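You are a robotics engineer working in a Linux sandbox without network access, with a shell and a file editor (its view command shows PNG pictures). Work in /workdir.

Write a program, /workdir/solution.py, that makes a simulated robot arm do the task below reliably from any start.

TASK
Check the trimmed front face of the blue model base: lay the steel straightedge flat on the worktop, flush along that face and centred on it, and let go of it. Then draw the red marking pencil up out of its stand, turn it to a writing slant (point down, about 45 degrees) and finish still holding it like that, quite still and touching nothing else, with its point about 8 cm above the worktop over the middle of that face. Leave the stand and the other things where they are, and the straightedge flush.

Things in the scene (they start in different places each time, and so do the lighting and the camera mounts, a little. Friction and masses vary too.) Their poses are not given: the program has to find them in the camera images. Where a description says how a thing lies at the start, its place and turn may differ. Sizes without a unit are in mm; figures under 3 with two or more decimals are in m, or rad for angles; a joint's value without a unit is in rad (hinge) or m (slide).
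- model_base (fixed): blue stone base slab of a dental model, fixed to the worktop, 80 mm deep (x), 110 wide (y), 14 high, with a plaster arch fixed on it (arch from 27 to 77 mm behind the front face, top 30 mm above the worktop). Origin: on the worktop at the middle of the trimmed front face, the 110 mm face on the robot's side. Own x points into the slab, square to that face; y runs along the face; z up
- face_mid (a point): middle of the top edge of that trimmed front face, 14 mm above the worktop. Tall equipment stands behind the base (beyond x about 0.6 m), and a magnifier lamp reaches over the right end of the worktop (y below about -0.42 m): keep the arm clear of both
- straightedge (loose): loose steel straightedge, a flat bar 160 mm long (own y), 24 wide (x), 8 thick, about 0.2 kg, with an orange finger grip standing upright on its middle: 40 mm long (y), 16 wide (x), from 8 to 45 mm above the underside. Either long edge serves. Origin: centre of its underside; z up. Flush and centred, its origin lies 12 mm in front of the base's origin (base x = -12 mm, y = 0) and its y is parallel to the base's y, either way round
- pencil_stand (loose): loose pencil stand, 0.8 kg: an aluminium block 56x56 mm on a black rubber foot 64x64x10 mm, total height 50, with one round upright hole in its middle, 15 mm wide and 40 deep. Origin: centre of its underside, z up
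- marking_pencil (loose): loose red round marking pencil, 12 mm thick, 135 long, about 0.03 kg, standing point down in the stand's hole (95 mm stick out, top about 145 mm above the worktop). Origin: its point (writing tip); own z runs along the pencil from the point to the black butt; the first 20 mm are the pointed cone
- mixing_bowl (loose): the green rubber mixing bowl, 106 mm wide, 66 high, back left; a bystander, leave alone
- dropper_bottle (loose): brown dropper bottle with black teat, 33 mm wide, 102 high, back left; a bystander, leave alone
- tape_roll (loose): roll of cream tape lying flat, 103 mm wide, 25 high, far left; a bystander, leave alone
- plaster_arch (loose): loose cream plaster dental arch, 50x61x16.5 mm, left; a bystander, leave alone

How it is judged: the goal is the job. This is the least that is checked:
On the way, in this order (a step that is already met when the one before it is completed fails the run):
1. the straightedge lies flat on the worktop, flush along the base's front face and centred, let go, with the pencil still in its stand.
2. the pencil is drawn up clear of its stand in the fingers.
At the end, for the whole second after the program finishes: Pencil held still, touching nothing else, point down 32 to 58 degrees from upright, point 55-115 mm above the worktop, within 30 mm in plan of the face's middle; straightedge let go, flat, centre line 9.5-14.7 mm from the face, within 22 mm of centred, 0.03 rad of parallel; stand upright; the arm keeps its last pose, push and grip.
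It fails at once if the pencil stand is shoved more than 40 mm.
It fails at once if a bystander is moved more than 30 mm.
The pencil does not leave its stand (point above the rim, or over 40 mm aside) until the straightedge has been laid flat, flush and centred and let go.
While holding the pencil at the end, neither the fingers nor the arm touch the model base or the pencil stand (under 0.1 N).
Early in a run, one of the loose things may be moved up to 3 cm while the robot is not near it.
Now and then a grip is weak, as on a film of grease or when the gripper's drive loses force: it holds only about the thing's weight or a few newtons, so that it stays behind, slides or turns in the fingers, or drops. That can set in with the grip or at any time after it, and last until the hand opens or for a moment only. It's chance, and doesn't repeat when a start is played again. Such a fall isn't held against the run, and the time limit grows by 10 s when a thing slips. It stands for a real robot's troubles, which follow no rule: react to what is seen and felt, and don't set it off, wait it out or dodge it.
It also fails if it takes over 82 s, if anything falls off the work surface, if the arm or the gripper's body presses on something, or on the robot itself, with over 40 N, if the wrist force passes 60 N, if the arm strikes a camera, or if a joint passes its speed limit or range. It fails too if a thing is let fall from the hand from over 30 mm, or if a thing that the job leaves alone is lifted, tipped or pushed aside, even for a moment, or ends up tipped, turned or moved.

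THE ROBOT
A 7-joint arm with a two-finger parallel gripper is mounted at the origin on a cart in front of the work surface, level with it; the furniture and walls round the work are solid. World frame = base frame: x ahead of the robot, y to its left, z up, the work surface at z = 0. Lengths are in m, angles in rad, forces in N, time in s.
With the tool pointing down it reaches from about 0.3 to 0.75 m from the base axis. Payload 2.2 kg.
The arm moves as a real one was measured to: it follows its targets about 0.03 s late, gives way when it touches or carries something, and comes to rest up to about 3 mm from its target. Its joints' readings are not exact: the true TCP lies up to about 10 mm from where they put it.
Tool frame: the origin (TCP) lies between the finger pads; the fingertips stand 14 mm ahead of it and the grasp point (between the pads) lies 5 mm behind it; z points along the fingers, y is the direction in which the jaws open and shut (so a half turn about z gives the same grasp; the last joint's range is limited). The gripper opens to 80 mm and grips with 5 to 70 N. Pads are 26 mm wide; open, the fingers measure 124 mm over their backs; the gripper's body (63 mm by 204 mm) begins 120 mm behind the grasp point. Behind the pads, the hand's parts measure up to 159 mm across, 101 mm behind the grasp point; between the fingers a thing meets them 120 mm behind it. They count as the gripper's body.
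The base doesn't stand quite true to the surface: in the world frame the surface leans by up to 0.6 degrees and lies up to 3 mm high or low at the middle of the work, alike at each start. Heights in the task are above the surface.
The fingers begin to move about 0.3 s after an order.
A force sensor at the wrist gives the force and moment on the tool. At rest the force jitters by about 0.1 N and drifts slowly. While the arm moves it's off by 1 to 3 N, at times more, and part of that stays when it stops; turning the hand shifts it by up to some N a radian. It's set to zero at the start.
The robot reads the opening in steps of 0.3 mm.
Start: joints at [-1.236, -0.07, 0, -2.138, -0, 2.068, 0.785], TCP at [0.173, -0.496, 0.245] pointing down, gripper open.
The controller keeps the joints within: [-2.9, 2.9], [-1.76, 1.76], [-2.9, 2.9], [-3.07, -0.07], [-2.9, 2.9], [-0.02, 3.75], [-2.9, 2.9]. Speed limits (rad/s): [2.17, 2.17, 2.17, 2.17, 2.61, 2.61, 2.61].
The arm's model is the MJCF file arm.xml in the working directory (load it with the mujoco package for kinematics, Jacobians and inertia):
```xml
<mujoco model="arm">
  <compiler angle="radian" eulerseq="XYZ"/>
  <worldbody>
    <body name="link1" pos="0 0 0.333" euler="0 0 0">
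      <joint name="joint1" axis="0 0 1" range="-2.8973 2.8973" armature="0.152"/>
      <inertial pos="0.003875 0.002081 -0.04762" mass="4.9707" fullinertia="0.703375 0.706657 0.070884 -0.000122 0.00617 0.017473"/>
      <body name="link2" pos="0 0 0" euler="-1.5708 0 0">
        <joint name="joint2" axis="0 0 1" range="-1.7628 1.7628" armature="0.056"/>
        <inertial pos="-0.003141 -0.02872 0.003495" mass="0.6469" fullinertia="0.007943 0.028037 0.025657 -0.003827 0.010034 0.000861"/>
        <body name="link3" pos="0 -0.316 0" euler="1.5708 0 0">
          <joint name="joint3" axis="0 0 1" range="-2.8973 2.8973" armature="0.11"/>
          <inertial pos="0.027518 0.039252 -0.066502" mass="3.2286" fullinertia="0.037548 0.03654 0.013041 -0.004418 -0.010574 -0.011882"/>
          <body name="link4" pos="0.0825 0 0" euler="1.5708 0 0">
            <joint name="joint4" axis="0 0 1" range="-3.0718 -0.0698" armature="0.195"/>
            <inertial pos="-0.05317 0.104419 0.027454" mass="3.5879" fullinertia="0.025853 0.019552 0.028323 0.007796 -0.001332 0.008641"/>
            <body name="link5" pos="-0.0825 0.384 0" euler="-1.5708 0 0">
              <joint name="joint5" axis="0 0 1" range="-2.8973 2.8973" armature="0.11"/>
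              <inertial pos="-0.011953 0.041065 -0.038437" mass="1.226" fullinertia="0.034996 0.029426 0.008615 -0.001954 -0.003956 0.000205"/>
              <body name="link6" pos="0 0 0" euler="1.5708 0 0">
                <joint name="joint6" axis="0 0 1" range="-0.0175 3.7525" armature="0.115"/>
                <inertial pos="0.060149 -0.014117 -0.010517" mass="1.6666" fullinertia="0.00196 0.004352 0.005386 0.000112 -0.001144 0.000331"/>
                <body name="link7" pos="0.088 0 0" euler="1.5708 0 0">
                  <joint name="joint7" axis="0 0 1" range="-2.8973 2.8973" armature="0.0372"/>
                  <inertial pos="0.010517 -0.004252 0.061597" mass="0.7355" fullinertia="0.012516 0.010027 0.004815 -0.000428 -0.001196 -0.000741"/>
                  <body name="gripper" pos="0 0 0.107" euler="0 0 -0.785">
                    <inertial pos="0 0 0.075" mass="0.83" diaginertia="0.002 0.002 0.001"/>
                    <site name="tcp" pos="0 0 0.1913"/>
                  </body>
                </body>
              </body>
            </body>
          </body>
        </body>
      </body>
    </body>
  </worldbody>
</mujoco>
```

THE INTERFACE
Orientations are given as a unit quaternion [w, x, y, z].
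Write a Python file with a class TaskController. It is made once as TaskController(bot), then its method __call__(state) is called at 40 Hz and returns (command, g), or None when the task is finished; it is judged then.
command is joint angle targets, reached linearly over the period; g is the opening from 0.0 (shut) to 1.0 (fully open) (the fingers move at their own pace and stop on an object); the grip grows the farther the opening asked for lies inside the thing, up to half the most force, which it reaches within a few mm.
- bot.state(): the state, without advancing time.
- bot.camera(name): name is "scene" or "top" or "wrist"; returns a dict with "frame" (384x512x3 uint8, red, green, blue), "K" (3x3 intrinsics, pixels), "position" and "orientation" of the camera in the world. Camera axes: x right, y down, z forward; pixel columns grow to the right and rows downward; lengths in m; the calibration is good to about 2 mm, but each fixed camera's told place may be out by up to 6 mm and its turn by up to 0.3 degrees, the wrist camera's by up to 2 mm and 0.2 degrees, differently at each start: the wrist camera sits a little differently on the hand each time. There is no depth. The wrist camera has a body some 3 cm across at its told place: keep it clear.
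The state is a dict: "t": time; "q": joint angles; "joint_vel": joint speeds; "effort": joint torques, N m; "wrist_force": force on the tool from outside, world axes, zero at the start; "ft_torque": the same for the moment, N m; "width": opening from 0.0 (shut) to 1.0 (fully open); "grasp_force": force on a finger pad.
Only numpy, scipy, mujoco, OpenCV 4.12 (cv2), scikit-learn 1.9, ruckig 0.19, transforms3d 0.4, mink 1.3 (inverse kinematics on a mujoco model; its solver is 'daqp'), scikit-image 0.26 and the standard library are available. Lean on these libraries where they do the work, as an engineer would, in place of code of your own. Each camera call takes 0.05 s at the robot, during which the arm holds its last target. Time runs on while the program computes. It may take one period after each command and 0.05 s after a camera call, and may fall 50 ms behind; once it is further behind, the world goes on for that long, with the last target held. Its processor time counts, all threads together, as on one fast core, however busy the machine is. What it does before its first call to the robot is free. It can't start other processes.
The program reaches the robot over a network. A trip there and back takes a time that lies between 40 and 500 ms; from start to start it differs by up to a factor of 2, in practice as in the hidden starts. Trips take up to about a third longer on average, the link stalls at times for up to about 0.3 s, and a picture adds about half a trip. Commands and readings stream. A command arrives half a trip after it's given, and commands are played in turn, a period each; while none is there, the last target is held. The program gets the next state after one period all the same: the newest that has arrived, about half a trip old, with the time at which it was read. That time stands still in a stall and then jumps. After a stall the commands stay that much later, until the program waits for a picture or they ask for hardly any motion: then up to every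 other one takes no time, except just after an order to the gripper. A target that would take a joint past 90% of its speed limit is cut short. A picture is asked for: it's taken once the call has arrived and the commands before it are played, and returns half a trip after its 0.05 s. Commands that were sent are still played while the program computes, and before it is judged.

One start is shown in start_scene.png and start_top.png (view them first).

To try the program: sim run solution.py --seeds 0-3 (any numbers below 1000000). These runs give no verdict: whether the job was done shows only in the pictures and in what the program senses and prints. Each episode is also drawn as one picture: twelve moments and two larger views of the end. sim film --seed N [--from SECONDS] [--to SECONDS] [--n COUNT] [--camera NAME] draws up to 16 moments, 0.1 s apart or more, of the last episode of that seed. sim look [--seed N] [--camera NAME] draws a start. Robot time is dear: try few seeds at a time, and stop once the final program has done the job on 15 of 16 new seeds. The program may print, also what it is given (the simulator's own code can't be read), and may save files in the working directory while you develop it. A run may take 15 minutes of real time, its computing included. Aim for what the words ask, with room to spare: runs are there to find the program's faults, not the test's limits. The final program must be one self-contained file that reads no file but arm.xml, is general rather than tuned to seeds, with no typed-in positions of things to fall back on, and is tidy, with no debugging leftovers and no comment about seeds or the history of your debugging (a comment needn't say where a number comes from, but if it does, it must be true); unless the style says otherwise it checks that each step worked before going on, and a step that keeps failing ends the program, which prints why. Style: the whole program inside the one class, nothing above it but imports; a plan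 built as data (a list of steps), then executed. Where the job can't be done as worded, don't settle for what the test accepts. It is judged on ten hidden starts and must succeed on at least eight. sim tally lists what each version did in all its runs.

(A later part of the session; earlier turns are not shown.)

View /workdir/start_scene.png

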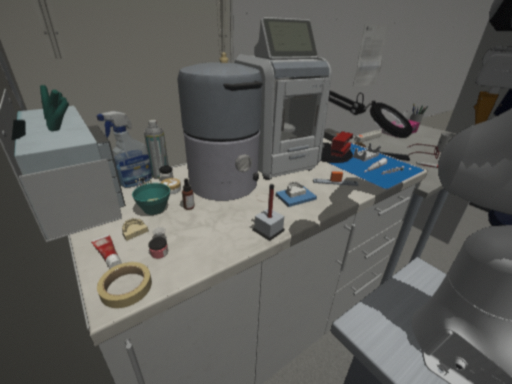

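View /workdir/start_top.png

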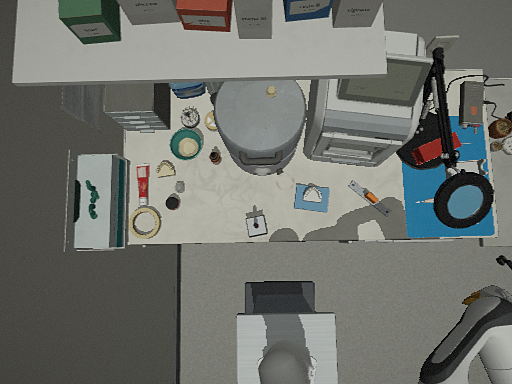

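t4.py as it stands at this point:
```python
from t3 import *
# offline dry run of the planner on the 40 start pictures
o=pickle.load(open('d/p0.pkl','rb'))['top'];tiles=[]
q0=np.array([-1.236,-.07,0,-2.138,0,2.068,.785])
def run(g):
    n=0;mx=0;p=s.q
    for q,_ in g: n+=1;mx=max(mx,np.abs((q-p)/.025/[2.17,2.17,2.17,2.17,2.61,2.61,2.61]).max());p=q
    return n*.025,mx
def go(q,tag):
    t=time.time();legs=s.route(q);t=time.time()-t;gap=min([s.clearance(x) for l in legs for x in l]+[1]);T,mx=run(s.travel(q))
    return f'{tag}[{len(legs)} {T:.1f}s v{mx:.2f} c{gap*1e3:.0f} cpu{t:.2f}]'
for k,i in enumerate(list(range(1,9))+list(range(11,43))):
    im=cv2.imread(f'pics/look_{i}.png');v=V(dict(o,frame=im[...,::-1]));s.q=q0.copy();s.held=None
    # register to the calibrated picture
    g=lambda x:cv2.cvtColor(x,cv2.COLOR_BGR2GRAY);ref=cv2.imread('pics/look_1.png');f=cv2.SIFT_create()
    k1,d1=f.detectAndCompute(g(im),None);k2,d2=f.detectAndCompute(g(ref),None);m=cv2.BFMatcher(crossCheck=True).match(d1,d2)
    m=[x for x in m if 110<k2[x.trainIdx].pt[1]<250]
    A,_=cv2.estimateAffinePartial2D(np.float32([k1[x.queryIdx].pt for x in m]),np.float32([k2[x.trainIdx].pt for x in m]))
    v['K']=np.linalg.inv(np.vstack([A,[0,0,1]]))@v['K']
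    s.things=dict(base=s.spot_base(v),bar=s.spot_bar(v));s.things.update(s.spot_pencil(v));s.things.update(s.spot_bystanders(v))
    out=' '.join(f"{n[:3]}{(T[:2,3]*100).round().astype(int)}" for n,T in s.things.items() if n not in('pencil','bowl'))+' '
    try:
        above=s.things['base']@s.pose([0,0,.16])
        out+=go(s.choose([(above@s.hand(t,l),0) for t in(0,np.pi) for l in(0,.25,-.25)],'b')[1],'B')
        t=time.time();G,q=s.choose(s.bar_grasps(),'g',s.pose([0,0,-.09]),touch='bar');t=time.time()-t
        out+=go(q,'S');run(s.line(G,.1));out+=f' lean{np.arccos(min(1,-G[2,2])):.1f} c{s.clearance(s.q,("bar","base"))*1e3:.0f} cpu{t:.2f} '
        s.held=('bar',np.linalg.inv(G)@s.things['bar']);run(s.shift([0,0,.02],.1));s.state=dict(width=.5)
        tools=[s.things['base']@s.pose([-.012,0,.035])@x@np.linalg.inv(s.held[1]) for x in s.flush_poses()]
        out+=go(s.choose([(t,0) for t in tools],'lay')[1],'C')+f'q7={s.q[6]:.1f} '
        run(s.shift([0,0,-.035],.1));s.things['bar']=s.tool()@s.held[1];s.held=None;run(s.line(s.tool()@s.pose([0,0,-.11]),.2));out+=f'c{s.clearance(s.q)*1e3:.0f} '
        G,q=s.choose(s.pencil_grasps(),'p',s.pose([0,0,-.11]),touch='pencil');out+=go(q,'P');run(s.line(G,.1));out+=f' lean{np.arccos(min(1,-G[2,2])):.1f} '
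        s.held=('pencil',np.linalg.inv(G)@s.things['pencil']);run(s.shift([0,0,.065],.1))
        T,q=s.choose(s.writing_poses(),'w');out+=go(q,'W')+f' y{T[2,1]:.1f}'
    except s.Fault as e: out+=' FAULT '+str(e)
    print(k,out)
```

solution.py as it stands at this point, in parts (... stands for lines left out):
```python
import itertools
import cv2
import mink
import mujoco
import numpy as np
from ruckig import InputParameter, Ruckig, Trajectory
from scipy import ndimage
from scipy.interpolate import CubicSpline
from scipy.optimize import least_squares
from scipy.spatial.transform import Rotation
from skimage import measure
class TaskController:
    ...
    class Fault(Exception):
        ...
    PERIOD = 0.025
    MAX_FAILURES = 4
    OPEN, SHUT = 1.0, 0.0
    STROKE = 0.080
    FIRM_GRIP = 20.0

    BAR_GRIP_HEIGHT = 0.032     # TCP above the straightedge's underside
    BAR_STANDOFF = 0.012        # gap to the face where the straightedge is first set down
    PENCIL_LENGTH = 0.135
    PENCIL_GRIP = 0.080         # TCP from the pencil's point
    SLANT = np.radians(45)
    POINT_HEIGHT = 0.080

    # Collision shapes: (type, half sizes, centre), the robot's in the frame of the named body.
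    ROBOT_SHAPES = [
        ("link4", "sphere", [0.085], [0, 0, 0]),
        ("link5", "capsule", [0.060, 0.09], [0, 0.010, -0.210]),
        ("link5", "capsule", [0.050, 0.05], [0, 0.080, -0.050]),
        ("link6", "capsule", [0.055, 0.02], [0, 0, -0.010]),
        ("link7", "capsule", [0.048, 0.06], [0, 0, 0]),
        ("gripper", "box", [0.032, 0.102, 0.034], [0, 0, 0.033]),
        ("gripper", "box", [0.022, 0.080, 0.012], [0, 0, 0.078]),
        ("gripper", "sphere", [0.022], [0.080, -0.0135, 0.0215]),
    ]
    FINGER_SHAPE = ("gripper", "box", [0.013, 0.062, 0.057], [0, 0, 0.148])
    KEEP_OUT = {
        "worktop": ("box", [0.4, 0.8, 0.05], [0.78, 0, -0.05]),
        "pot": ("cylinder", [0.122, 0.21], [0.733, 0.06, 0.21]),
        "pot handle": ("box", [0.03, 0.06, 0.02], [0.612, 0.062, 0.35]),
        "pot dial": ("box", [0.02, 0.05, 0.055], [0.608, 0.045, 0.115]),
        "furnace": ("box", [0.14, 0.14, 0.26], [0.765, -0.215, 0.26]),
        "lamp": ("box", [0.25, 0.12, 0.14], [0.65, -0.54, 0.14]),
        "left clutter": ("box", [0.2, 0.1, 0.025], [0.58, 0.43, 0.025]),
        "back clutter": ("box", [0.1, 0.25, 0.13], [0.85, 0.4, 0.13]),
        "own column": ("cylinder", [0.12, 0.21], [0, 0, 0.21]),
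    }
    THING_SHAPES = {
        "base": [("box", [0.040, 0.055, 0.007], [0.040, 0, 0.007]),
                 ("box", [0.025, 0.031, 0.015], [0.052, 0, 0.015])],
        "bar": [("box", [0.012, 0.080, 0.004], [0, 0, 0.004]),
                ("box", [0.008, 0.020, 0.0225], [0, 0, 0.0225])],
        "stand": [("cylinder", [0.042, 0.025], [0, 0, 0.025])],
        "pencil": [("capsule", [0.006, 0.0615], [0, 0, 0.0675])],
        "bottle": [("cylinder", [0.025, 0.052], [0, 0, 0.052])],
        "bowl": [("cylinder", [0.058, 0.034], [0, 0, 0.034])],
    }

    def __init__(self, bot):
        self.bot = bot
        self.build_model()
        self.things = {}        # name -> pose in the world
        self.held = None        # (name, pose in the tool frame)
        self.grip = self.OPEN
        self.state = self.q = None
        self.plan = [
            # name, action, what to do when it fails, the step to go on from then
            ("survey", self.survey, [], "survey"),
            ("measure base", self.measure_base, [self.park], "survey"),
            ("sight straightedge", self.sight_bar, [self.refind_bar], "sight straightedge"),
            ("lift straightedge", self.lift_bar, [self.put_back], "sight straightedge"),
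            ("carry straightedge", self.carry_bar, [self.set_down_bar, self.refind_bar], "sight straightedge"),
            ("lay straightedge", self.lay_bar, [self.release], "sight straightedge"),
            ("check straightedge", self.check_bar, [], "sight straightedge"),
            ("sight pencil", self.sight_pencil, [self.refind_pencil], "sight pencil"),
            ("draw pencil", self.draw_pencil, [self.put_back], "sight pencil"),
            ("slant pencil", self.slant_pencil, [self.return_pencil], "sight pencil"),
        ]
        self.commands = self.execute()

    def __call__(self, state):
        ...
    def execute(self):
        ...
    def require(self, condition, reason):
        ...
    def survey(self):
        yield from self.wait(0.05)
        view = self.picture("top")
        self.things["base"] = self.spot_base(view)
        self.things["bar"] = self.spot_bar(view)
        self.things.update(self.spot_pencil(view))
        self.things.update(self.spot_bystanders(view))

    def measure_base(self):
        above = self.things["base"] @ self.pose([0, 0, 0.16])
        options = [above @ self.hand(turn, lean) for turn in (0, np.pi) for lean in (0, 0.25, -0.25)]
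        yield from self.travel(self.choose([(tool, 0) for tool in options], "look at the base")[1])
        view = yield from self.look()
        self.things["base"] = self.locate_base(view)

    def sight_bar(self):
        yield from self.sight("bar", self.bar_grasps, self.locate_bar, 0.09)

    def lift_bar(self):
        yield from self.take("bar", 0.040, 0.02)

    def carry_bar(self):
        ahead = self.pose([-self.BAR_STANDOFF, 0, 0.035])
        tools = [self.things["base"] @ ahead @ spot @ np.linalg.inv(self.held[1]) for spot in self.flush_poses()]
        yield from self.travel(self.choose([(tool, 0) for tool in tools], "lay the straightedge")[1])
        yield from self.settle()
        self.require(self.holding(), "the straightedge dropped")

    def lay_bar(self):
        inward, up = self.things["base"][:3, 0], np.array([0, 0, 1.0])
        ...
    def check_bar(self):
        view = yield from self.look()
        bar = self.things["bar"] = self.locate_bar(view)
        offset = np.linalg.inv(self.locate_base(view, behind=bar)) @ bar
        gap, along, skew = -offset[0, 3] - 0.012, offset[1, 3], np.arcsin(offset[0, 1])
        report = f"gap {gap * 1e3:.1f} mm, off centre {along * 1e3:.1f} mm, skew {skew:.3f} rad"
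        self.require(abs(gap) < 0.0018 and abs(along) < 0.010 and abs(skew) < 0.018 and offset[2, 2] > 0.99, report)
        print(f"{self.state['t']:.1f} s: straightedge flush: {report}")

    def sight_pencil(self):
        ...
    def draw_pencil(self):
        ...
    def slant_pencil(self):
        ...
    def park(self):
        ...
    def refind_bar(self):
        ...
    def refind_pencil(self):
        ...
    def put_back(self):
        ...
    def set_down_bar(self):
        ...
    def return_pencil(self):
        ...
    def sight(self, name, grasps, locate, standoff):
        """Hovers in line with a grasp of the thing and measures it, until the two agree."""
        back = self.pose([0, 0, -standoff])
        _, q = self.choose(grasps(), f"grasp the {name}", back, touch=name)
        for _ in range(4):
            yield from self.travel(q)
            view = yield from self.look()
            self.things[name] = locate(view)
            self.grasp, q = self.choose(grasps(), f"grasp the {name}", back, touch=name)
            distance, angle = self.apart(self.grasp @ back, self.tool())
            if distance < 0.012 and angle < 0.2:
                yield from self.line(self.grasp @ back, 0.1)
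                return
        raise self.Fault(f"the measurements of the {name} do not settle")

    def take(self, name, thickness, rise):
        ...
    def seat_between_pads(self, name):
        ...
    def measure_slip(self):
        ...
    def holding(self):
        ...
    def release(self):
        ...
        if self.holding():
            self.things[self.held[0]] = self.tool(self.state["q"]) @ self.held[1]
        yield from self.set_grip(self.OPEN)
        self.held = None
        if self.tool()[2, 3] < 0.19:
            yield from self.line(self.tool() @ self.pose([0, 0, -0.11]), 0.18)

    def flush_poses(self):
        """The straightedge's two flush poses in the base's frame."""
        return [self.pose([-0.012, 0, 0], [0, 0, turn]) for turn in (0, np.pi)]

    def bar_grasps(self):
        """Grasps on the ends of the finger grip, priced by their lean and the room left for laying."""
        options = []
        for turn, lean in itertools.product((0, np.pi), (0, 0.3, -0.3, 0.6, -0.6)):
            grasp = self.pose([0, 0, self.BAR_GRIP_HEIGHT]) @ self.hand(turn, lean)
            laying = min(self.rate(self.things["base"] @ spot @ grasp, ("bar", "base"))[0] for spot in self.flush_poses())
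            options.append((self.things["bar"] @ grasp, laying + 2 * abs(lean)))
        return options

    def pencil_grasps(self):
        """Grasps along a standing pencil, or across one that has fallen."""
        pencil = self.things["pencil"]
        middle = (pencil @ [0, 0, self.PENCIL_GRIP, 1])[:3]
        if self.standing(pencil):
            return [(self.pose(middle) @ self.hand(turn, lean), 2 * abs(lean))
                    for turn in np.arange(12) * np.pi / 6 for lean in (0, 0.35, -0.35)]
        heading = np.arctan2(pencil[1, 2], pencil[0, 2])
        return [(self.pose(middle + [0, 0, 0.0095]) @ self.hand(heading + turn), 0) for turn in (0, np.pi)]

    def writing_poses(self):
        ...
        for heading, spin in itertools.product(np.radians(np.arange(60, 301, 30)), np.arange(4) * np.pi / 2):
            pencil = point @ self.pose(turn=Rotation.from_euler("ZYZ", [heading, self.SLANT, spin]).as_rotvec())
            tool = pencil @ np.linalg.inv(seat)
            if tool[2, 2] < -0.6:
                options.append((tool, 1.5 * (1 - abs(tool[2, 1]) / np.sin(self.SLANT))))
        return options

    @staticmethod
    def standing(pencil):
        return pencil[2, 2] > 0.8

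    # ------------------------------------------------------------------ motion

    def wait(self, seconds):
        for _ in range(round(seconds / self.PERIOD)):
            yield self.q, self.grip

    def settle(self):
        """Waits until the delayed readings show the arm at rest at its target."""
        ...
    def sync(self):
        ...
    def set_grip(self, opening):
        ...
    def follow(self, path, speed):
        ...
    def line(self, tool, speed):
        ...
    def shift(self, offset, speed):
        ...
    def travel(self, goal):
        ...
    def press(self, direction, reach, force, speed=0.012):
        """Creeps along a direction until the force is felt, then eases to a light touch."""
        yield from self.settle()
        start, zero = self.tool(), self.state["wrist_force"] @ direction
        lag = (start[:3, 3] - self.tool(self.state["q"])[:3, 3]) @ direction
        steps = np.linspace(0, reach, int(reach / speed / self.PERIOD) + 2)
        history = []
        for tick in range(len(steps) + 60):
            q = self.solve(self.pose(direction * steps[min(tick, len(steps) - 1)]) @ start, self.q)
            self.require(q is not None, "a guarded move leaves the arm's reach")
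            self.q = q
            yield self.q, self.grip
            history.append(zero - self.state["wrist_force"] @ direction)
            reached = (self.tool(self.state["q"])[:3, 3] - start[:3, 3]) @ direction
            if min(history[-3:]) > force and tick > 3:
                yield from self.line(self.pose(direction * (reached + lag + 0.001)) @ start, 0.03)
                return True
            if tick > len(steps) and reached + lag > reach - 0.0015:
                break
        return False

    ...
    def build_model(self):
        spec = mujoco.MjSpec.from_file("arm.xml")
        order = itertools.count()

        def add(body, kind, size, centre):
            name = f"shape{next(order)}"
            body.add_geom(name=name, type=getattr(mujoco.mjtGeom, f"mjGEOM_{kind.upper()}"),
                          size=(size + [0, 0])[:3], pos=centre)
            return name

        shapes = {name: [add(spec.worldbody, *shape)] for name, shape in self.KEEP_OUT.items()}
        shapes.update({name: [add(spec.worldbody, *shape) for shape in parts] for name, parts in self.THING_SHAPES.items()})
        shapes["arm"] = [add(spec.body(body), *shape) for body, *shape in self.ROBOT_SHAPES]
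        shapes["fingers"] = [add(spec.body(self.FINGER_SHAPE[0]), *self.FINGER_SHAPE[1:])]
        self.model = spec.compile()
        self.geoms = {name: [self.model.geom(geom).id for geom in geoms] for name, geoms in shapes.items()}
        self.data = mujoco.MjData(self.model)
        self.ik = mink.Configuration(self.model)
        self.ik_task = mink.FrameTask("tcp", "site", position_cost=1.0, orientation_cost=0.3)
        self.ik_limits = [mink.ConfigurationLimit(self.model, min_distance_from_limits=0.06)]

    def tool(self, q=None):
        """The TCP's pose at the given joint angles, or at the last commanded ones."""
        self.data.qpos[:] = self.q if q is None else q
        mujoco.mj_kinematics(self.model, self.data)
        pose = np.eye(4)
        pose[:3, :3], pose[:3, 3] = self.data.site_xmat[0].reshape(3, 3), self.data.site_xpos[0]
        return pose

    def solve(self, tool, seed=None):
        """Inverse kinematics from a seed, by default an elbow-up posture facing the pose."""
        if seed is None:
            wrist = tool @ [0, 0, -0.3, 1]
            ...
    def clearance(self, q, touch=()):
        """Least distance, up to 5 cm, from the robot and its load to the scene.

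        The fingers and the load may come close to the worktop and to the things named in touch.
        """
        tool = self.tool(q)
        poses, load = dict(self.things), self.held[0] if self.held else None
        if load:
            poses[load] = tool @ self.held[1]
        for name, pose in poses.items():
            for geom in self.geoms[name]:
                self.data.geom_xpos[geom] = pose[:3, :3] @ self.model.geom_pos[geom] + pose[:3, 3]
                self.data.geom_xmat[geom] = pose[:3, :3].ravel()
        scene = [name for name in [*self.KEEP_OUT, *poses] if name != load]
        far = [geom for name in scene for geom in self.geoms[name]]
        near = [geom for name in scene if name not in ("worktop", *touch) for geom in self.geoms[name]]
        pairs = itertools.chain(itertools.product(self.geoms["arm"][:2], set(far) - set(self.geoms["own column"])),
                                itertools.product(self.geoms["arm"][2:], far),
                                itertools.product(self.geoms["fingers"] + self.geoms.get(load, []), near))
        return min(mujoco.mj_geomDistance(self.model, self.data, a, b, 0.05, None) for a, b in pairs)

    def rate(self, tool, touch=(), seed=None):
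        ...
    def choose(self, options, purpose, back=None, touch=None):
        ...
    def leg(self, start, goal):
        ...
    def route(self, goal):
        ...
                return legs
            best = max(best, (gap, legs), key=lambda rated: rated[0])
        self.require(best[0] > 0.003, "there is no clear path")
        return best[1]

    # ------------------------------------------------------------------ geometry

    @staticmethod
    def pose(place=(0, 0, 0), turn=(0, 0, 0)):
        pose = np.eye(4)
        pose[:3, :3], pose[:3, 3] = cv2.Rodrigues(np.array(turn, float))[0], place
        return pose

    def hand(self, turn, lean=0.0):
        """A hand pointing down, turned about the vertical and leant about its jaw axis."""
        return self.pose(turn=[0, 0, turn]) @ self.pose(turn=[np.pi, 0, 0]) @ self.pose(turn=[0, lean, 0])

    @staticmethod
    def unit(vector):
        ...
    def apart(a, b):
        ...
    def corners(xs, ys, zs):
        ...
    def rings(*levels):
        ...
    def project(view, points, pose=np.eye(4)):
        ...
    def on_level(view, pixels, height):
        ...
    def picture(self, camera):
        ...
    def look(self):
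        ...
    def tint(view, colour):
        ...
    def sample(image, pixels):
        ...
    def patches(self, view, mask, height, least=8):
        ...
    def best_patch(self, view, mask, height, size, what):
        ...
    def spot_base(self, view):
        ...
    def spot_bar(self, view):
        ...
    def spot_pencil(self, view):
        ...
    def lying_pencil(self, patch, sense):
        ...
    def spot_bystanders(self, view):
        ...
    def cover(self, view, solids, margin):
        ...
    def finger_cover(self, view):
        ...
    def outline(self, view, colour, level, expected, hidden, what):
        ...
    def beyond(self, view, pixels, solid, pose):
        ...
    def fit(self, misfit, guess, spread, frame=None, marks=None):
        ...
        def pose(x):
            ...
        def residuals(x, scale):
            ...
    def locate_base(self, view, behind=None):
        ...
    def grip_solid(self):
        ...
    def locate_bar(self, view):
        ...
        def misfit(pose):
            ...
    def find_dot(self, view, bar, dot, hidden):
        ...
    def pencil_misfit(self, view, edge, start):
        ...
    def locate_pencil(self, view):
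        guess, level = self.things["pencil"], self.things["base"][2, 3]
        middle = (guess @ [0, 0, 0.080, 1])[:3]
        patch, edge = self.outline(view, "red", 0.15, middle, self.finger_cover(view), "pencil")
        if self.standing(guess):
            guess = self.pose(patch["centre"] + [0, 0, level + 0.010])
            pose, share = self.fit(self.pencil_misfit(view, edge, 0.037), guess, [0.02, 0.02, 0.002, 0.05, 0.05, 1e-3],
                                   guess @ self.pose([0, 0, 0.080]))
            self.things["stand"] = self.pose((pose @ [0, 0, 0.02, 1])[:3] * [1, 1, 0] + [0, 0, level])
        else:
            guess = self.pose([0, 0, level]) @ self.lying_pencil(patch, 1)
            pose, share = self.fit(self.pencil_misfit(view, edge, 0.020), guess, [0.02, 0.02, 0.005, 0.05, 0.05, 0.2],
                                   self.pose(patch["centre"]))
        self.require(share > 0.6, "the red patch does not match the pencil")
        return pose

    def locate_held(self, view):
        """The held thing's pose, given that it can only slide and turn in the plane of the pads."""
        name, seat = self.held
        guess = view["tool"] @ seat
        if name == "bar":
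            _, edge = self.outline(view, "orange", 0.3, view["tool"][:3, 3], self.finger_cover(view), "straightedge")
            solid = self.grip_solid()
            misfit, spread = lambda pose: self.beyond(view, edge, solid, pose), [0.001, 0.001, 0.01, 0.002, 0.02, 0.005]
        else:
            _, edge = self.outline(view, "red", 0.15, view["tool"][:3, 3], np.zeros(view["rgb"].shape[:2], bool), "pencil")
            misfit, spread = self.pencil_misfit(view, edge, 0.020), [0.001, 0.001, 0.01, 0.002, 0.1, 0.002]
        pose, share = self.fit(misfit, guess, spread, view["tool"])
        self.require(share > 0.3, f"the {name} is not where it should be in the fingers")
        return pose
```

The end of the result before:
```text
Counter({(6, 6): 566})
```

```bash
cd /workdir; cat > t6.py <<'E'
import mujoco,numpy as np,itertools
from scipy.spatial.transform import Rotation as Ro
from scipy.optimize import lsq_linear
h=np.array([.032,.102,.034]);H=np.array([.14,.14,.26])
v=' '.join(map(str,(np.array(list(itertools.product([-1,1],repeat=3)))*h).ravel()))
for flag in('enable','disable'):
  m=mujoco.MjModel.from_xml_string(f'<mujoco><option><flag nativeccd="{flag}"/></option><asset><mesh name="m" vertex="{v}"/></asset><worldbody><geom type="box" size=".14 .14 .26"/><body mocap="true"><geom type="box" size=".032 .102 .034"/><geom type="mesh" mesh="m"/></body></worldbody></mujoco>');d=mujoco.MjData(m)
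  r=np.random.default_rng(0);bad=[0,0];n=0
  for i in range(3000):
    R=Ro.from_euler('zy',[r.uniform(-3,3),r.choice([0,1e-5,.3])]);p=r.uniform([-.3,-.3,0],[-.1,.3,.3])
    d.mocap_pos[0]=p;d.mocap_quat[0]=R.as_quat(scalar_first=True);mujoco.mj_kinematics(m,d)
    t=np.linalg.norm(lsq_linear(np.c_[np.eye(3),-R.as_matrix()],p,(-np.r_[H,h],np.r_[H,h]),method='bvls').fun)
    for k in(0,1): bad[k]+=abs(max(0,mujoco.mj_geomDistance(m,d,0,k+1,.05,None))-min(t,.05))>.002
  print(flag,bad)
E
python t6.py
```

```text
enable [np.int64(77), np.int64(58)]
disable [np.int64(39), np.int64(142)]
```

```bash
cd /workdir; python - <<'E'
s=open('solution.py').read()
def rep(a,b):
    global s
    assert s.count(a)==1,(s.count(a),a); s=s.replace(a,b)
def between(a,b,new):
    global s
    i=s.index(a);j=s.index(b,i);s=s[:i]+new+s[j:]
between('    # Collision shapes','    KEEP_OUT','''    # The robot's bulk: rods (body, radius, end, end) and, in the tool frame, boxes (half sizes, centre).
    ARM_RODS = [
        ("link5", 0.060, [0, 0, -0.300], [0, 0.020, -0.160]),
        ("link5", 0.050, [0, 0.080, -0.120], [0, 0.080, 0]),
        ("link6", 0.055, [0, 0, -0.020], [0, 0, 0.010]),
        ("link7", 0.048, [0, 0, -0.040], [0, 0, 0.070]),
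        ("gripper", 0.022, [0.080, -0.0135, 0.0215], [0.040, -0.0135, 0.0215]),
    ]
    HAND_BOXES = [([0.032, 0.102, 0.033], [0, 0, -0.158]), ([0.022, 0.080, 0.012], [0, 0, -0.113])]
    FINGER_BOXES = [([0.013, 0.062, 0.057], [0, 0, -0.043])]

    # Fixed furniture to stay clear of, and the shapes of the things: (kind, half sizes, centre).
''')
rep('"stand": [("cylinder", [0.042, 0.025], [0, 0, 0.025])]','"stand": [("box", [0.032, 0.032, 0.025], [0, 0, 0.025])]')
rep('("capsule", [0.006, 0.0615], [0, 0, 0.0675])','("cylinder", [0.006, 0.0675], [0, 0, 0.0675])')
rep('("cylinder", [0.025, 0.052]','("cylinder", [0.021, 0.052]')
between('        spec = mujoco.MjSpec','        self.data =','''        self.model = mujoco.MjModel.from_xml_path("arm.xml")
''')
rep('''min_distance_from_limits=0.06)]
''','''min_distance_from_limits=0.06)]
        self.hand_points = self.box_points(self.HAND_BOXES)
        self.finger_points = self.box_points(self.FINGER_BOXES)
        self.load_points = {"bar": self.box_points([shape[1:] for shape in self.THING_SHAPES["bar"]]),
                            "pencil": self.box_points([([0.005, 0.005, 0.0675], [0, 0, 0.0675])])}

    def box_points(self, boxes):
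        """Points at most 15 mm apart on the faces of boxes."""
        clouds = []
        for half, centre in boxes:
            grid = self.corners(*(np.linspace(-h, h, int(2 * h / 0.015) + 2) for h in half))
            clouds.append(grid[np.isclose(np.abs(grid), half).any(axis=1)] + centre)
        return np.vstack(clouds)
''')
between('        tool = self.tool(q)\n        poses','    def rate','''        tool, load = self.tool(q), self.held[0] if self.held else None
        bulk = [(self.data.body(body).xpos + np.linspace(a, b, 6) @ self.data.body(body).xmat.reshape(3, 3).T, radius)
                for body, radius, a, b in self.ARM_RODS]
        bulk.append((self.moved(tool, self.hand_points), 0))
        tips = [(self.moved(tool, self.finger_points), 0)]
        if load:
            tips.append((self.moved(tool @ self.held[1], self.load_points[load]), 0))
        points = np.vstack([cloud for cloud, _ in bulk + tips])
        radii = np.concatenate([np.full(len(cloud), radius) for cloud, radius in bulk + tips])
        bulk_count = sum(len(cloud) for cloud, _ in bulk)
        scene = [(name, np.eye(4), shape) for name, shape in self.KEEP_OUT.items()]
        scene += [(name, pose, shape) for name, pose in self.things.items() if name != load for shape in self.THING_SHAPES[name]]
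        least = 0.05
        for name, pose, (kind, half, centre) in scene:
            count = bulk_count if name in ("worktop", *touch) else len(points)
            x, y, z = np.abs((points[:count] - pose[:3, 3]) @ pose[:3, :3] - centre).T
            outside = np.maximum(np.array([x, y, z] if kind == "box" else [np.hypot(x, y), z]) - np.c_[half], 0)
            least = min(least, (np.linalg.norm(outside, axis=0) - radii[:count]).min())
        return least

''')
rep('''    @staticmethod
    def unit(''','''    @staticmethod
    def moved(pose, points):
        return points @ pose[:3, :3].T + pose[:3, 3]

    @staticmethod
    def unit(''')
between('    def measure_base','    def sight_bar','''    def measure_base(self):
        rough = self.things["base"]
        options = [(rough @ self.pose([0.01, 0, 0]) @ self.hand(turn, lean) @ self.pose([0, 0, -0.14]), 2 * abs(lean))
                   for turn in (0, np.pi) for lean in (0, 0.2, -0.2, 0.4, -0.4)]
        yield from self.travel(self.choose(options, "look at the base")[1])
        base = self.locate_base((yield from self.look()))
        correction = self.pose(base[:3, 3] - rough[:3, 3])
        self.things = {name: correction @ pose for name, pose in self.things.items()}
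        self.things["base"] = base

    def measure_stand(self):
        """Takes a close look at the stand if it may crowd the straightedge's place."""
        x, y = (np.linalg.inv(self.things["base"]) @ self.things["stand"])[:2, 3]
        if np.hypot(x + 0.018, max(abs(y) - 0.080, 0)) < 0.095:
            yield from self.sight_pencil()

''')
rep('''            ("sight straightedge", self.sight_bar''','''            ("measure stand", self.measure_stand, [self.refind_pencil], "measure stand"),
            ("sight straightedge", self.sight_bar''')
between('        ahead = self.pose','        yield from self.settle()','''        tool, _ = self.choose(self.laying_poses(self.held[1]), "lay the straightedge", touch="bar")
        yield from self.travel(self.choose([(self.pose([0, 0, 0.035]) @ tool, 0)], "reach the face")[1])
''')
between('    def flush_poses','    def pencil_grasps','''    def laying_poses(self, seat):
        """Tool poses that set the straightedge down before the face, off centre only to spare the stand."""
        return [(self.things["base"] @ self.pose([-0.012 - self.BAR_STANDOFF, aside, 0], [0, 0, turn]) @ np.linalg.inv(seat), 0)
                for aside in [self.room_for_stand()] for turn in (0, np.pi)]

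    def bar_grasps(self):
        """Grasps on the ends of the finger grip, priced by their lean and the room left for laying."""
        options = []
        for turn, lean in itertools.product((0, np.pi), (0, 0.25, -0.25, 0.5, -0.5, 0.7, -0.7)):
            grasp = self.pose([0, 0, self.BAR_GRIP_HEIGHT]) @ self.hand(turn, lean)
            laying = min(self.rate(tool, ("bar", "base"), back=self.pose([0, 0, -0.11]))[0]
                         for tool, _ in self.laying_poses(np.linalg.inv(grasp)))
            options.append((self.things["bar"] @ grasp, laying + 2 * abs(lean)))
        return options

''')
between('    def laying_poses','    def bar_grasps','''    def laying_poses(self, seat):
        """Tool poses that set the straightedge down before the face, off centre only to spare the stand."""
        into_stand = np.linalg.inv(self.things["stand"]) @ self.things["base"]
        for aside in (0, 0.004, -0.004, 0.008, -0.008, 0.012, -0.012):
            swept = self.corners(np.linspace(-0.024 - self.BAR_STANDOFF, 0, 12), [aside - 0.080, aside + 0.080], [0])
            if np.abs(self.moved(into_stand, swept)[:, :2]).max(axis=1).min() > 0.032 + 0.006:
                break
        else:
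            aside = 0.012 * np.sign(-np.linalg.inv(into_stand)[1, 3])
        spots = [self.pose([-0.012 - self.BAR_STANDOFF, aside, 0], [0, 0, turn]) for turn in (0, np.pi)]
        return [(self.things["base"] @ spot @ np.linalg.inv(seat), 0) for spot in spots]

''')
rep('BAR_STANDOFF = 0.012 ','BAR_STANDOFF = 0.008 ')
rep('abs(along) < 0.010','abs(along) < 0.016')
between('    def rate','    def leg','''    def rate(self, tool, touch=(), back=None):
        """(cost, joint angles) of a tool pose, or of it and the approach pose that lies back from it.

        Tight clearance and joints near their limits cost more.
        """
        cost, q = 0, None
        for pose in [tool] if back is None else [tool, tool @ back]:
            q = self.solve(pose, q)
            gap = -1 if q is None else self.clearance(q, touch)
            if gap < 0.002:
                return np.inf, None
            spare = np.minimum(q - self.model.jnt_range[:, 0], self.model.jnt_range[:, 1] - q).min()
            cost += 4000 * max(0, 0.030 - gap) ** 2 + 10 * max(0, 0.25 - spare)
        return cost, q

    def choose(self, options, purpose, touch=(), back=None):
        """The cheapest of (tool pose, extra cost), with joint angles for it or for its approach pose."""
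        best = (np.inf, None, None)
        for tool, extra in sorted(options, key=lambda option: option[1]):
            if extra >= best[0]:
                break
            cost, q = self.rate(tool, touch, back)
            if q is not None:
                cost += extra + 0.25 * np.abs(q - self.q).max()
                best = min(best, (cost, tool, q), key=lambda rated: rated[0])
        self.require(best[1] is not None, f"there is no room to {purpose}")
        return best[1:]

''')
rep('''"lay the straightedge", touch="bar")
        yield from self.travel(self.choose([(self.pose([0, 0, 0.035]) @ tool, 0)], "reach the face")[1])''','''"lay the straightedge", touch, self.RETREAT)
        yield from self.travel(self.choose([(self.pose([0, 0, 0.035]) @ tool, 0)], "reach the face", touch)[1])''')
rep('''    def carry_bar(self):
''','''    def carry_bar(self):
        touch = ("base", "stand")
''')
rep('touch, self.RETREAT)','touch, self.pose([0, 0, -0.11]))')
rep('self.rate(tool, ("bar", "base"), back=self.pose([0, 0, -0.11]))','self.rate(tool, ("bar", "base", "stand"), self.pose([0, 0, -0.11]))')
s=s.replace('back, touch=name)','touch, back)')
rep('''        back = self.pose([0, 0, -standoff])
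''','''        back, touch = self.pose([0, 0, -standoff]), (name, "base", "stand")
''')
rep('''            self.things["stand"] = self.pose((pose @ [0, 0, 0.02, 1])[:3] * [1, 1, 0] + [0, 0, level])
''','''            self.things["stand"] = self.locate_stand(view, (pose @ [0, 0, 0.03, 1])[:3] * [1, 1, 0] + [0, 0, level])
''')
rep('''    def locate_held''','''    def locate_stand(self, view, place):
        """The stand at a known place, turned so that the rim of its foot lies on the darkest pixels."""
        rim = self.corners([-0.031, 0.031], np.linspace(-0.03, 0.03, 13), [0.007])
        rim = np.vstack([rim, rim[:, [1, 0, 2]]])
        light = np.log(view["rgb"].mean(axis=2) + 10)
        poses = [self.pose(place, [0, 0, turn]) for turn in np.radians(np.arange(0, 90, 3))]
        return min(poses, key=lambda pose: self.sample(light, self.project(view, rim, pose)).mean())

    def locate_held''')
open('solution.py','w').write(s)
s=open('t4.py').read()
between("        above=","        t=time.time();G","""        out+=go(s.choose([(s.things['base']@s.pose([.01,0,0])@s.hand(t,l)@s.pose([0,0,-.14]),2*abs(l)) for t in(0,np.pi) for l in(0,.2,-.2,.4,-.4)],'b')[1],'B')
""")
rep("s.pose([0,0,-.09]),touch='bar'","('bar','base','stand'),s.pose([0,0,-.09])")
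rep("s.pose([0,0,-.11]),touch='pencil'","('pencil','base','stand'),s.pose([0,0,-.11])")
between("        tools=","        run(s.shift([0,0,-.035]","""        T,_=s.choose(s.laying_poses(s.held[1]),'lay',('base','stand'),s.pose([0,0,-.11]))
        out+=go(s.choose([(s.pose([0,0,.035])@T,0)],'reach',('base','stand'))[1],'C')+f'q7={s.q[6]:.1f} '
""")
s=s.replace(" v{mx:.2f}","").replace(" cpu{t:.2f}]"," {t:.2f}]")
open('t4.py','w').write(s)
E
OMP_NUM_THREADS=1 python t4.py
```

```text
0 bas[46 -1] bar[54 15] sta[ 54 -30] bot[63 24] B[1 1.8s c25 0.03]S[5 3.5s c20 0.09] lean0.3 c41 cpu0.08 C[3 2.4s c22 0.02]q7=1.4 c50 P[1 1.2s c43 0.01] lean0.4 W[4 3.8s c25 0.04] y0.7
1 bas[44 -4] bar[42 20] sta[ 56 -27] bot[64 21] B[1 1.7s c44 0.02]S[1 1.0s c44 0.01] lean0.0 c50 cpu0.06 C[3 3.0s c22 0.04]q7=0.4 c50 P[1 1.1s c42 0.01] lean0.4 W[2 1.8s c25 0.01] y-0.7
2 bas[50 -6] bar[54 22] sta[ 53 -22] bot[68 23] B[1 1.7s c50 0.03]S[1 1.1s c21 0.11] lean0.3 c33 cpu0.06 C[2 2.1s c21 0.01]q7=1.1 c50 P[1 0.9s c43 0.01] lean0.4 W[4 3.7s c25 0.03] y0.7
3 bas[50 -4] bar[42 16] sta[ 53 -28] bot[63 22] B[1 1.8s c39 0.03]S[1 1.0s c36 0.01] lean0.0 c50 cpu0.05 C[2 3.0s c21 0.02]q7=-2.5 c50 P[1 1.0s c43 0.01] lean0.4 W[2 2.2s c25 0.02] y-0.7
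4 bas[48  4] bar[50 16] sta[ 55 -20] bot[64 23] B[1 2.1s c30 0.03]S[5 4.3s c28 0.07] lean0.3 c28 cpu0.06 C[2 1.9s c21 0.01]q7=-1.6 c50 P[1 1.1s c43 0.01] lean0.4 W[2 2.2s c25 0.02] y-0.7
5 bas[53 -2] bar[ 48 -32] sta[44 33] bot[68 25] B[1 1.8s c50 0.02]S[1 1.2s c35 0.01] lean0.3 c21 cpu0.06 C[4 3.4s c21 0.04]q7=1.0 c42 P[1 1.3s c29 0.02] lean0.0 W[2 2.2s c25 0.02] y0.7
6 bas[46 -1] bar[ 52 -27] sta[51 17] bot[67 23] B[1 1.8s c50 0.03]S[1 1.2s c22 0.01] lean0.3 c27 cpu0.06 C[3 2.8s c21 0.03]q7=0.9 c50 P[4 2.8s c37 0.06] lean0.0 W[2 1.6s c25 0.01] y0.7
7 bas[ 44 -10] bar[48 11] sta[ 55 -22] bot[69 22] B[1 1.6s c50 0.02]S[1 1.0s c23 0.10] lean0.0 c40 cpu0.05 C[3 2.9s c22 0.04]q7=0.7 c50 P[1 0.9s c43 0.01] lean0.4 W[2 1.9s c25 0.01] y0.7
8 bas[42 -5] bar[ 50 -33] sta[47 24] bot[63 24] B[1 1.7s c50 0.02]S[1 1.2s c50 0.01] lean0.3 c36 cpu0.06 C[3 4.2s c22 0.08]q7=-2.6 c50 P[1 1.2s c32 0.02] lean0.0 W[2 2.0s c25 0.01] y-0.7
9 bas[49 -3] bar[ 51 -21] sta[53 11] bot[70 24] B[1 1.8s c50 0.02]S[1 0.9s c50 0.01] lean0.3 c50 cpu0.06 C[4 2.7s c22 0.03]q7=0.3 c50 P[1 0.9s c38 0.01] lean0.4 W[2 1.8s c18 0.01] y0.7
10 bas[ 45 -19] bar[55 17] sta[ 50 -33] bot[67 23] B[1 1.5s c50 0.02]S[5 3.9s c42 0.09] lean0.3 c29 cpu0.06 C[3 3.2s c22 0.04]q7=0.4 c50 P[2 2.2s c25 0.03] lean0.0 W[3 2.6s c25 0.03] y-0.7
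11 bas[ 46 -11] bar[ 48 -23] sta[46 11] bot[67 23] B[1 1.6s c50 0.02]S[1 1.0s c41 0.01] lean0.0 c41 cpu0.06 C[3 2.5s c22 0.04]q7=0.9 c50 P[2 1.6s c34 0.02] lean0.0 W[3 3.5s c25 0.07] y-0.7
12 bas[ 44 -10] bar[63 22] sta[ 53 -33] bot[53 14] B[1 1.6s c50 0.02]S[5 4.0s c39 0.09] lean0.3 c25 cpu0.06 C[4 6.1s c14 0.16]q7=-2.4 c46 P[1 1.1s c37 0.01] lean0.4 W[2 2.2s c18 0.01] y-0.7
13 bas[53 -2] bar[51 16] sta[ 45 -31] bot[63 22] B[1 1.9s c50 0.02]S[1 1.2s c37 0.01] lean0.3 c49 cpu0.05 C[2 1.7s c22 0.01]q7=1.0 c37 P[1 1.2s c35 0.01] lean0.0 W[3 3.1s c25 0.04] y0.7
14 bas[49 -9] bar[ 43 -21] sta[47 29] bot[71 26] B[1 1.7s c36 0.02]S[1 0.8s c36 0.01] lean0.0 c50 cpu0.06 C[2 1.5s c22 0.01]q7=0.4 c50 P[5 3.3s c41 0.08] lean0.0 W[2 2.2s c25 0.02] y0.7
15 bas[42 -8] bar[ 48 -30] sta[53 22] bot[61 25] B[1 1.6s c50 0.02]S[1 1.0s c25 0.01] lean0.3 c22 cpu0.07 C[3 3.3s c22 0.05]q7=-2.3 c50 P[1 1.2s c37 0.02] lean0.4 W[2 2.1s c25 0.01] y-0.7
16 bas[ 54 -17] bar[54 22] sta[ 47 -28] bot[61 24] B[2 2.3s c36 0.05]S[5 4.2s c31 0.10] lean0.0 c31 cpu0.06 C[5 6.4s c8 0.14]q7=-2.6 c50 P[2 1.4s c41 0.02] lean0.0 W[2 1.9s c25 0.01] y-0.7
17 bas[49 -7] bar[ 53 -30] sta[57 18] bot[67 23] B[1 1.7s c50 0.02]S[5 5.6s c9 0.07] lean0.0 c9 cpu0.06 C[5 5.3s c9 0.10]q7=0.7 c48 P[5 4.5s c43 0.10] lean0.4 W[4 3.4s c25 0.03] y-0.7
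18 bas[52 -6] bar[ 50 -29] sta[48 28] bot[65 22] B[1 1.8s c47 0.02]S[1 1.0s c32 0.01] lean0.0 c32 cpu0.06 C[4 3.2s c20 0.03]q7=0.9 c20 P[5 3.5s c20 0.08] lean0.0 W[5 5.4s c25 0.12] y-0.7
19 bas[43  7] bar[ 49 -18] sta[53 26] bot[63 25] B[1 1.9s c38 0.03]S[5 3.5s c34 0.07] lean0.0 c34 cpu0.06 C[3 3.0s c22 0.05]q7=1.2 c50 P[4 2.7s c41 0.06] lean0.0 W[2 1.6s c25 0.01] y0.7
20 bas[44 -6] bar[ 47 -25] sta[54 23] bot[65 21] B[1 1.7s c50 0.02]S[1 1.1s c50 0.01] lean0.0 c50 cpu0.05 C[2 1.8s c21 0.01]q7=0.6 c50 P[4 3.0s c34 0.08] lean0.0 W[2 2.0s c25 0.01] y0.7
21 bas[48 -4] bar[ 47 -16] sta[45 13] bot[64 25] B[1 1.8s c32 0.02]S[1 1.3s c32 0.01] lean0.0 c50 cpu0.06 C[2 1.8s c21 0.01]q7=1.0 c42 P[5 2.7s c30 0.05] lean0.0 W[2 1.7s c25 0.01] y0.7
22 bas[44 -8] bar[ 52 -25] sta[53 20] bot[63 27] B[1 1.6s c50 0.03]S[1 1.5s c8 0.01] lean0.3 c3 cpu0.07 C[2 1.8s c3 0.01]q7=-2.6 c48 P[5 3.3s c41 0.07] lean0.0 W[2 2.0s c25 0.01] y-0.7
23 bas[47  2] bar[63 20] sta[ 47 -32] bot[47 29] B[1 2.1s c46 0.03] FAULT there is no room to g
24 bas[49 -5] bar[51 16] sta[ 47 -32] bot[66 24] B[1 1.7s c49 0.03]S[5 4.0s c35 0.07] lean0.0 c35 cpu0.05 C[2 1.8s c21 0.01]q7=-2.4 c50 P[1 1.1s c37 0.01] lean0.0 W[5 5.7s c25 0.15] y-0.7
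25 bas[ 43 -11] bar[51  9] sta[ 53 -25] bot[68 27] B[1 1.6s c50 0.02]S[1 1.0s c45 0.01] lean0.3 c47 cpu0.07 C[2 2.6s c21 0.02]q7=-2.5 c50 P[1 0.9s c21 0.01] lean0.0 W[2 1.9s c21 0.01] y-0.7
26 bas[42 -4] bar[ 47 -26] sta[49 11] bot[69 24] B[1 1.7s c50 0.02]S[1 1.0s c50 0.01] lean0.0 c50 cpu0.06 C[3 2.3s c21 0.03]q7=0.5 c50 P[4 3.3s c41 0.07] lean0.0 W[2 1.5s c25 0.01] y-0.7
27 bas[ 50 -20] bar[51 21] sta[ 55 -34] bot[53 14] B[1 1.5s c50 0.02]S[5 4.0s c17 0.13] lean0.0 c19 cpu0.07 C[5 5.4s c15 0.12]q7=0.5 c40  FAULT there is no room to p
28 bas[53 -2] bar[52 14] sta[ 52 -34] bot[63 21] B[1 1.9s c50 0.03]S[1 1.1s c27 0.01] lean0.3 c39 cpu0.06 C[4 3.2s c22 0.03]q7=1.3 c37 P[1 1.2s c37 0.02] lean0.4 W[4 4.0s c25 0.04] y0.7
29 bas[45  0] bar[50 23] sta[ 44 -32] bot[64 21] B[1 1.8s c24 0.03]S[5 3.5s c19 0.11] lean0.0 c41 cpu0.09 C[2 1.9s c21 0.01]q7=1.0 c50 P[1 1.8s c37 0.01] lean0.0 W[5 5.6s c25 0.15] y-0.7
30 bas[ 52 -10] bar[ 46 -17] sta[59 20] bot[67 22] B[1 1.7s c50 0.02]S[1 0.7s c50 0.01] lean0.0 c50 cpu0.05 C[2 1.3s c22 0.01]q7=0.5 c24 P[5 3.7s c24 0.08] lean0.4 W[4 3.7s c24 0.03] y0.7
31 bas[ 50 -13] bar[50  9] sta[ 46 -29] bot[68 23] B[1 1.6s c34 0.02]S[1 1.0s c46 0.01] lean0.3 c27 cpu0.06 C[4 3.1s c22 0.03]q7=0.3 c50 P[2 1.6s c41 0.02] lean0.0 W[2 1.7s c25 0.01] y-0.7
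32 bas[48  2] bar[ 52 -18] sta[45 14] bot[61 21] B[1 1.9s c43 0.03]S[1 1.1s c17 0.01] lean0.3 c10 cpu0.06 C[3 2.8s c7 0.04]q7=1.1 c50 P[2 1.6s c36 0.02] lean0.0 W[2 1.5s c25 0.01] y0.7
33 bas[ 41 -10] bar[53 22] sta[ 50 -30] bot[65 22] B[1 1.6s c50 0.02]S[4 3.4s c18 0.12] lean0.0 c38 cpu0.06 C[2 2.4s c21 0.02]q7=0.7 c50 P[1 1.1s c26 0.01] lean0.0 W[2 2.1s c19 0.01] y0.7
34 bas[47 -1] bar[ 53 -29] sta[47 27] bot[67 23] B[1 1.8s c50 0.03]S[1 1.2s c11 0.01] lean0.0 c11 cpu0.06 C[2 2.1s c11 0.01]q7=0.7 c31 P[5 3.0s c28 0.07] lean0.0 W[5 5.0s c25 0.11] y-0.7
35 bas[ 49 -18] bar[ 42 -23] sta[53 14] bot[68 22] B[1 1.6s c29 0.02]S[1 0.7s c29 0.01] lean0.0 c50 cpu0.07 C[2 1.3s c22 0.01]q7=0.1 c50 P[5 4.5s c43 0.12] lean0.4 W[4 3.5s c25 0.03] y-0.7
36 bas[43  2] bar[52 16] sta[ 46 -20] bot[70 26] B[1 1.8s c41 0.03]S[1 0.9s c40 0.01] lean0.3 c18 cpu0.05 C[3 3.2s c21 0.04]q7=-2.3 c34 P[1 1.0s c26 0.01] lean0.0 W[5 5.2s c25 0.13] y-0.7
37 bas[51  2] bar[45  7] sta[ 46 -28] bot[69 24] B[1 1.9s c30 0.03]S[1 0.7s c30 0.01] lean0.0 c47 cpu0.05 C[3 3.9s c22 0.06]q7=-2.5 c48 P[1 1.2s c29 0.01] lean0.0 W[2 2.4s c25 0.02] y-0.7
38 bas[ 47 -13] bar[ 58 -27] sta[59 21] bot[71 25] B[1 1.6s c49 0.02]S[1 1.2s c49 0.01] lean0.5 c20 cpu0.07 C[3 3.7s c20 0.05]q7=-1.2 c43 P[4 3.5s c39 0.09] lean0.0 W[4 3.3s c25 0.04] y-0.7
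39 bas[44 -3] bar[ 55 -17] sta[49 18] bot[63 22] B[1 1.7s c44 0.02]S[5 4.6s c40 0.10] lean0.3 c27 cpu0.06 C[4 5.0s c22 0.11]q7=0.8 c40 P[5 4.0s c18 0.09] lean0.0 W[2 1.7s c25 0.01] y0.7
```

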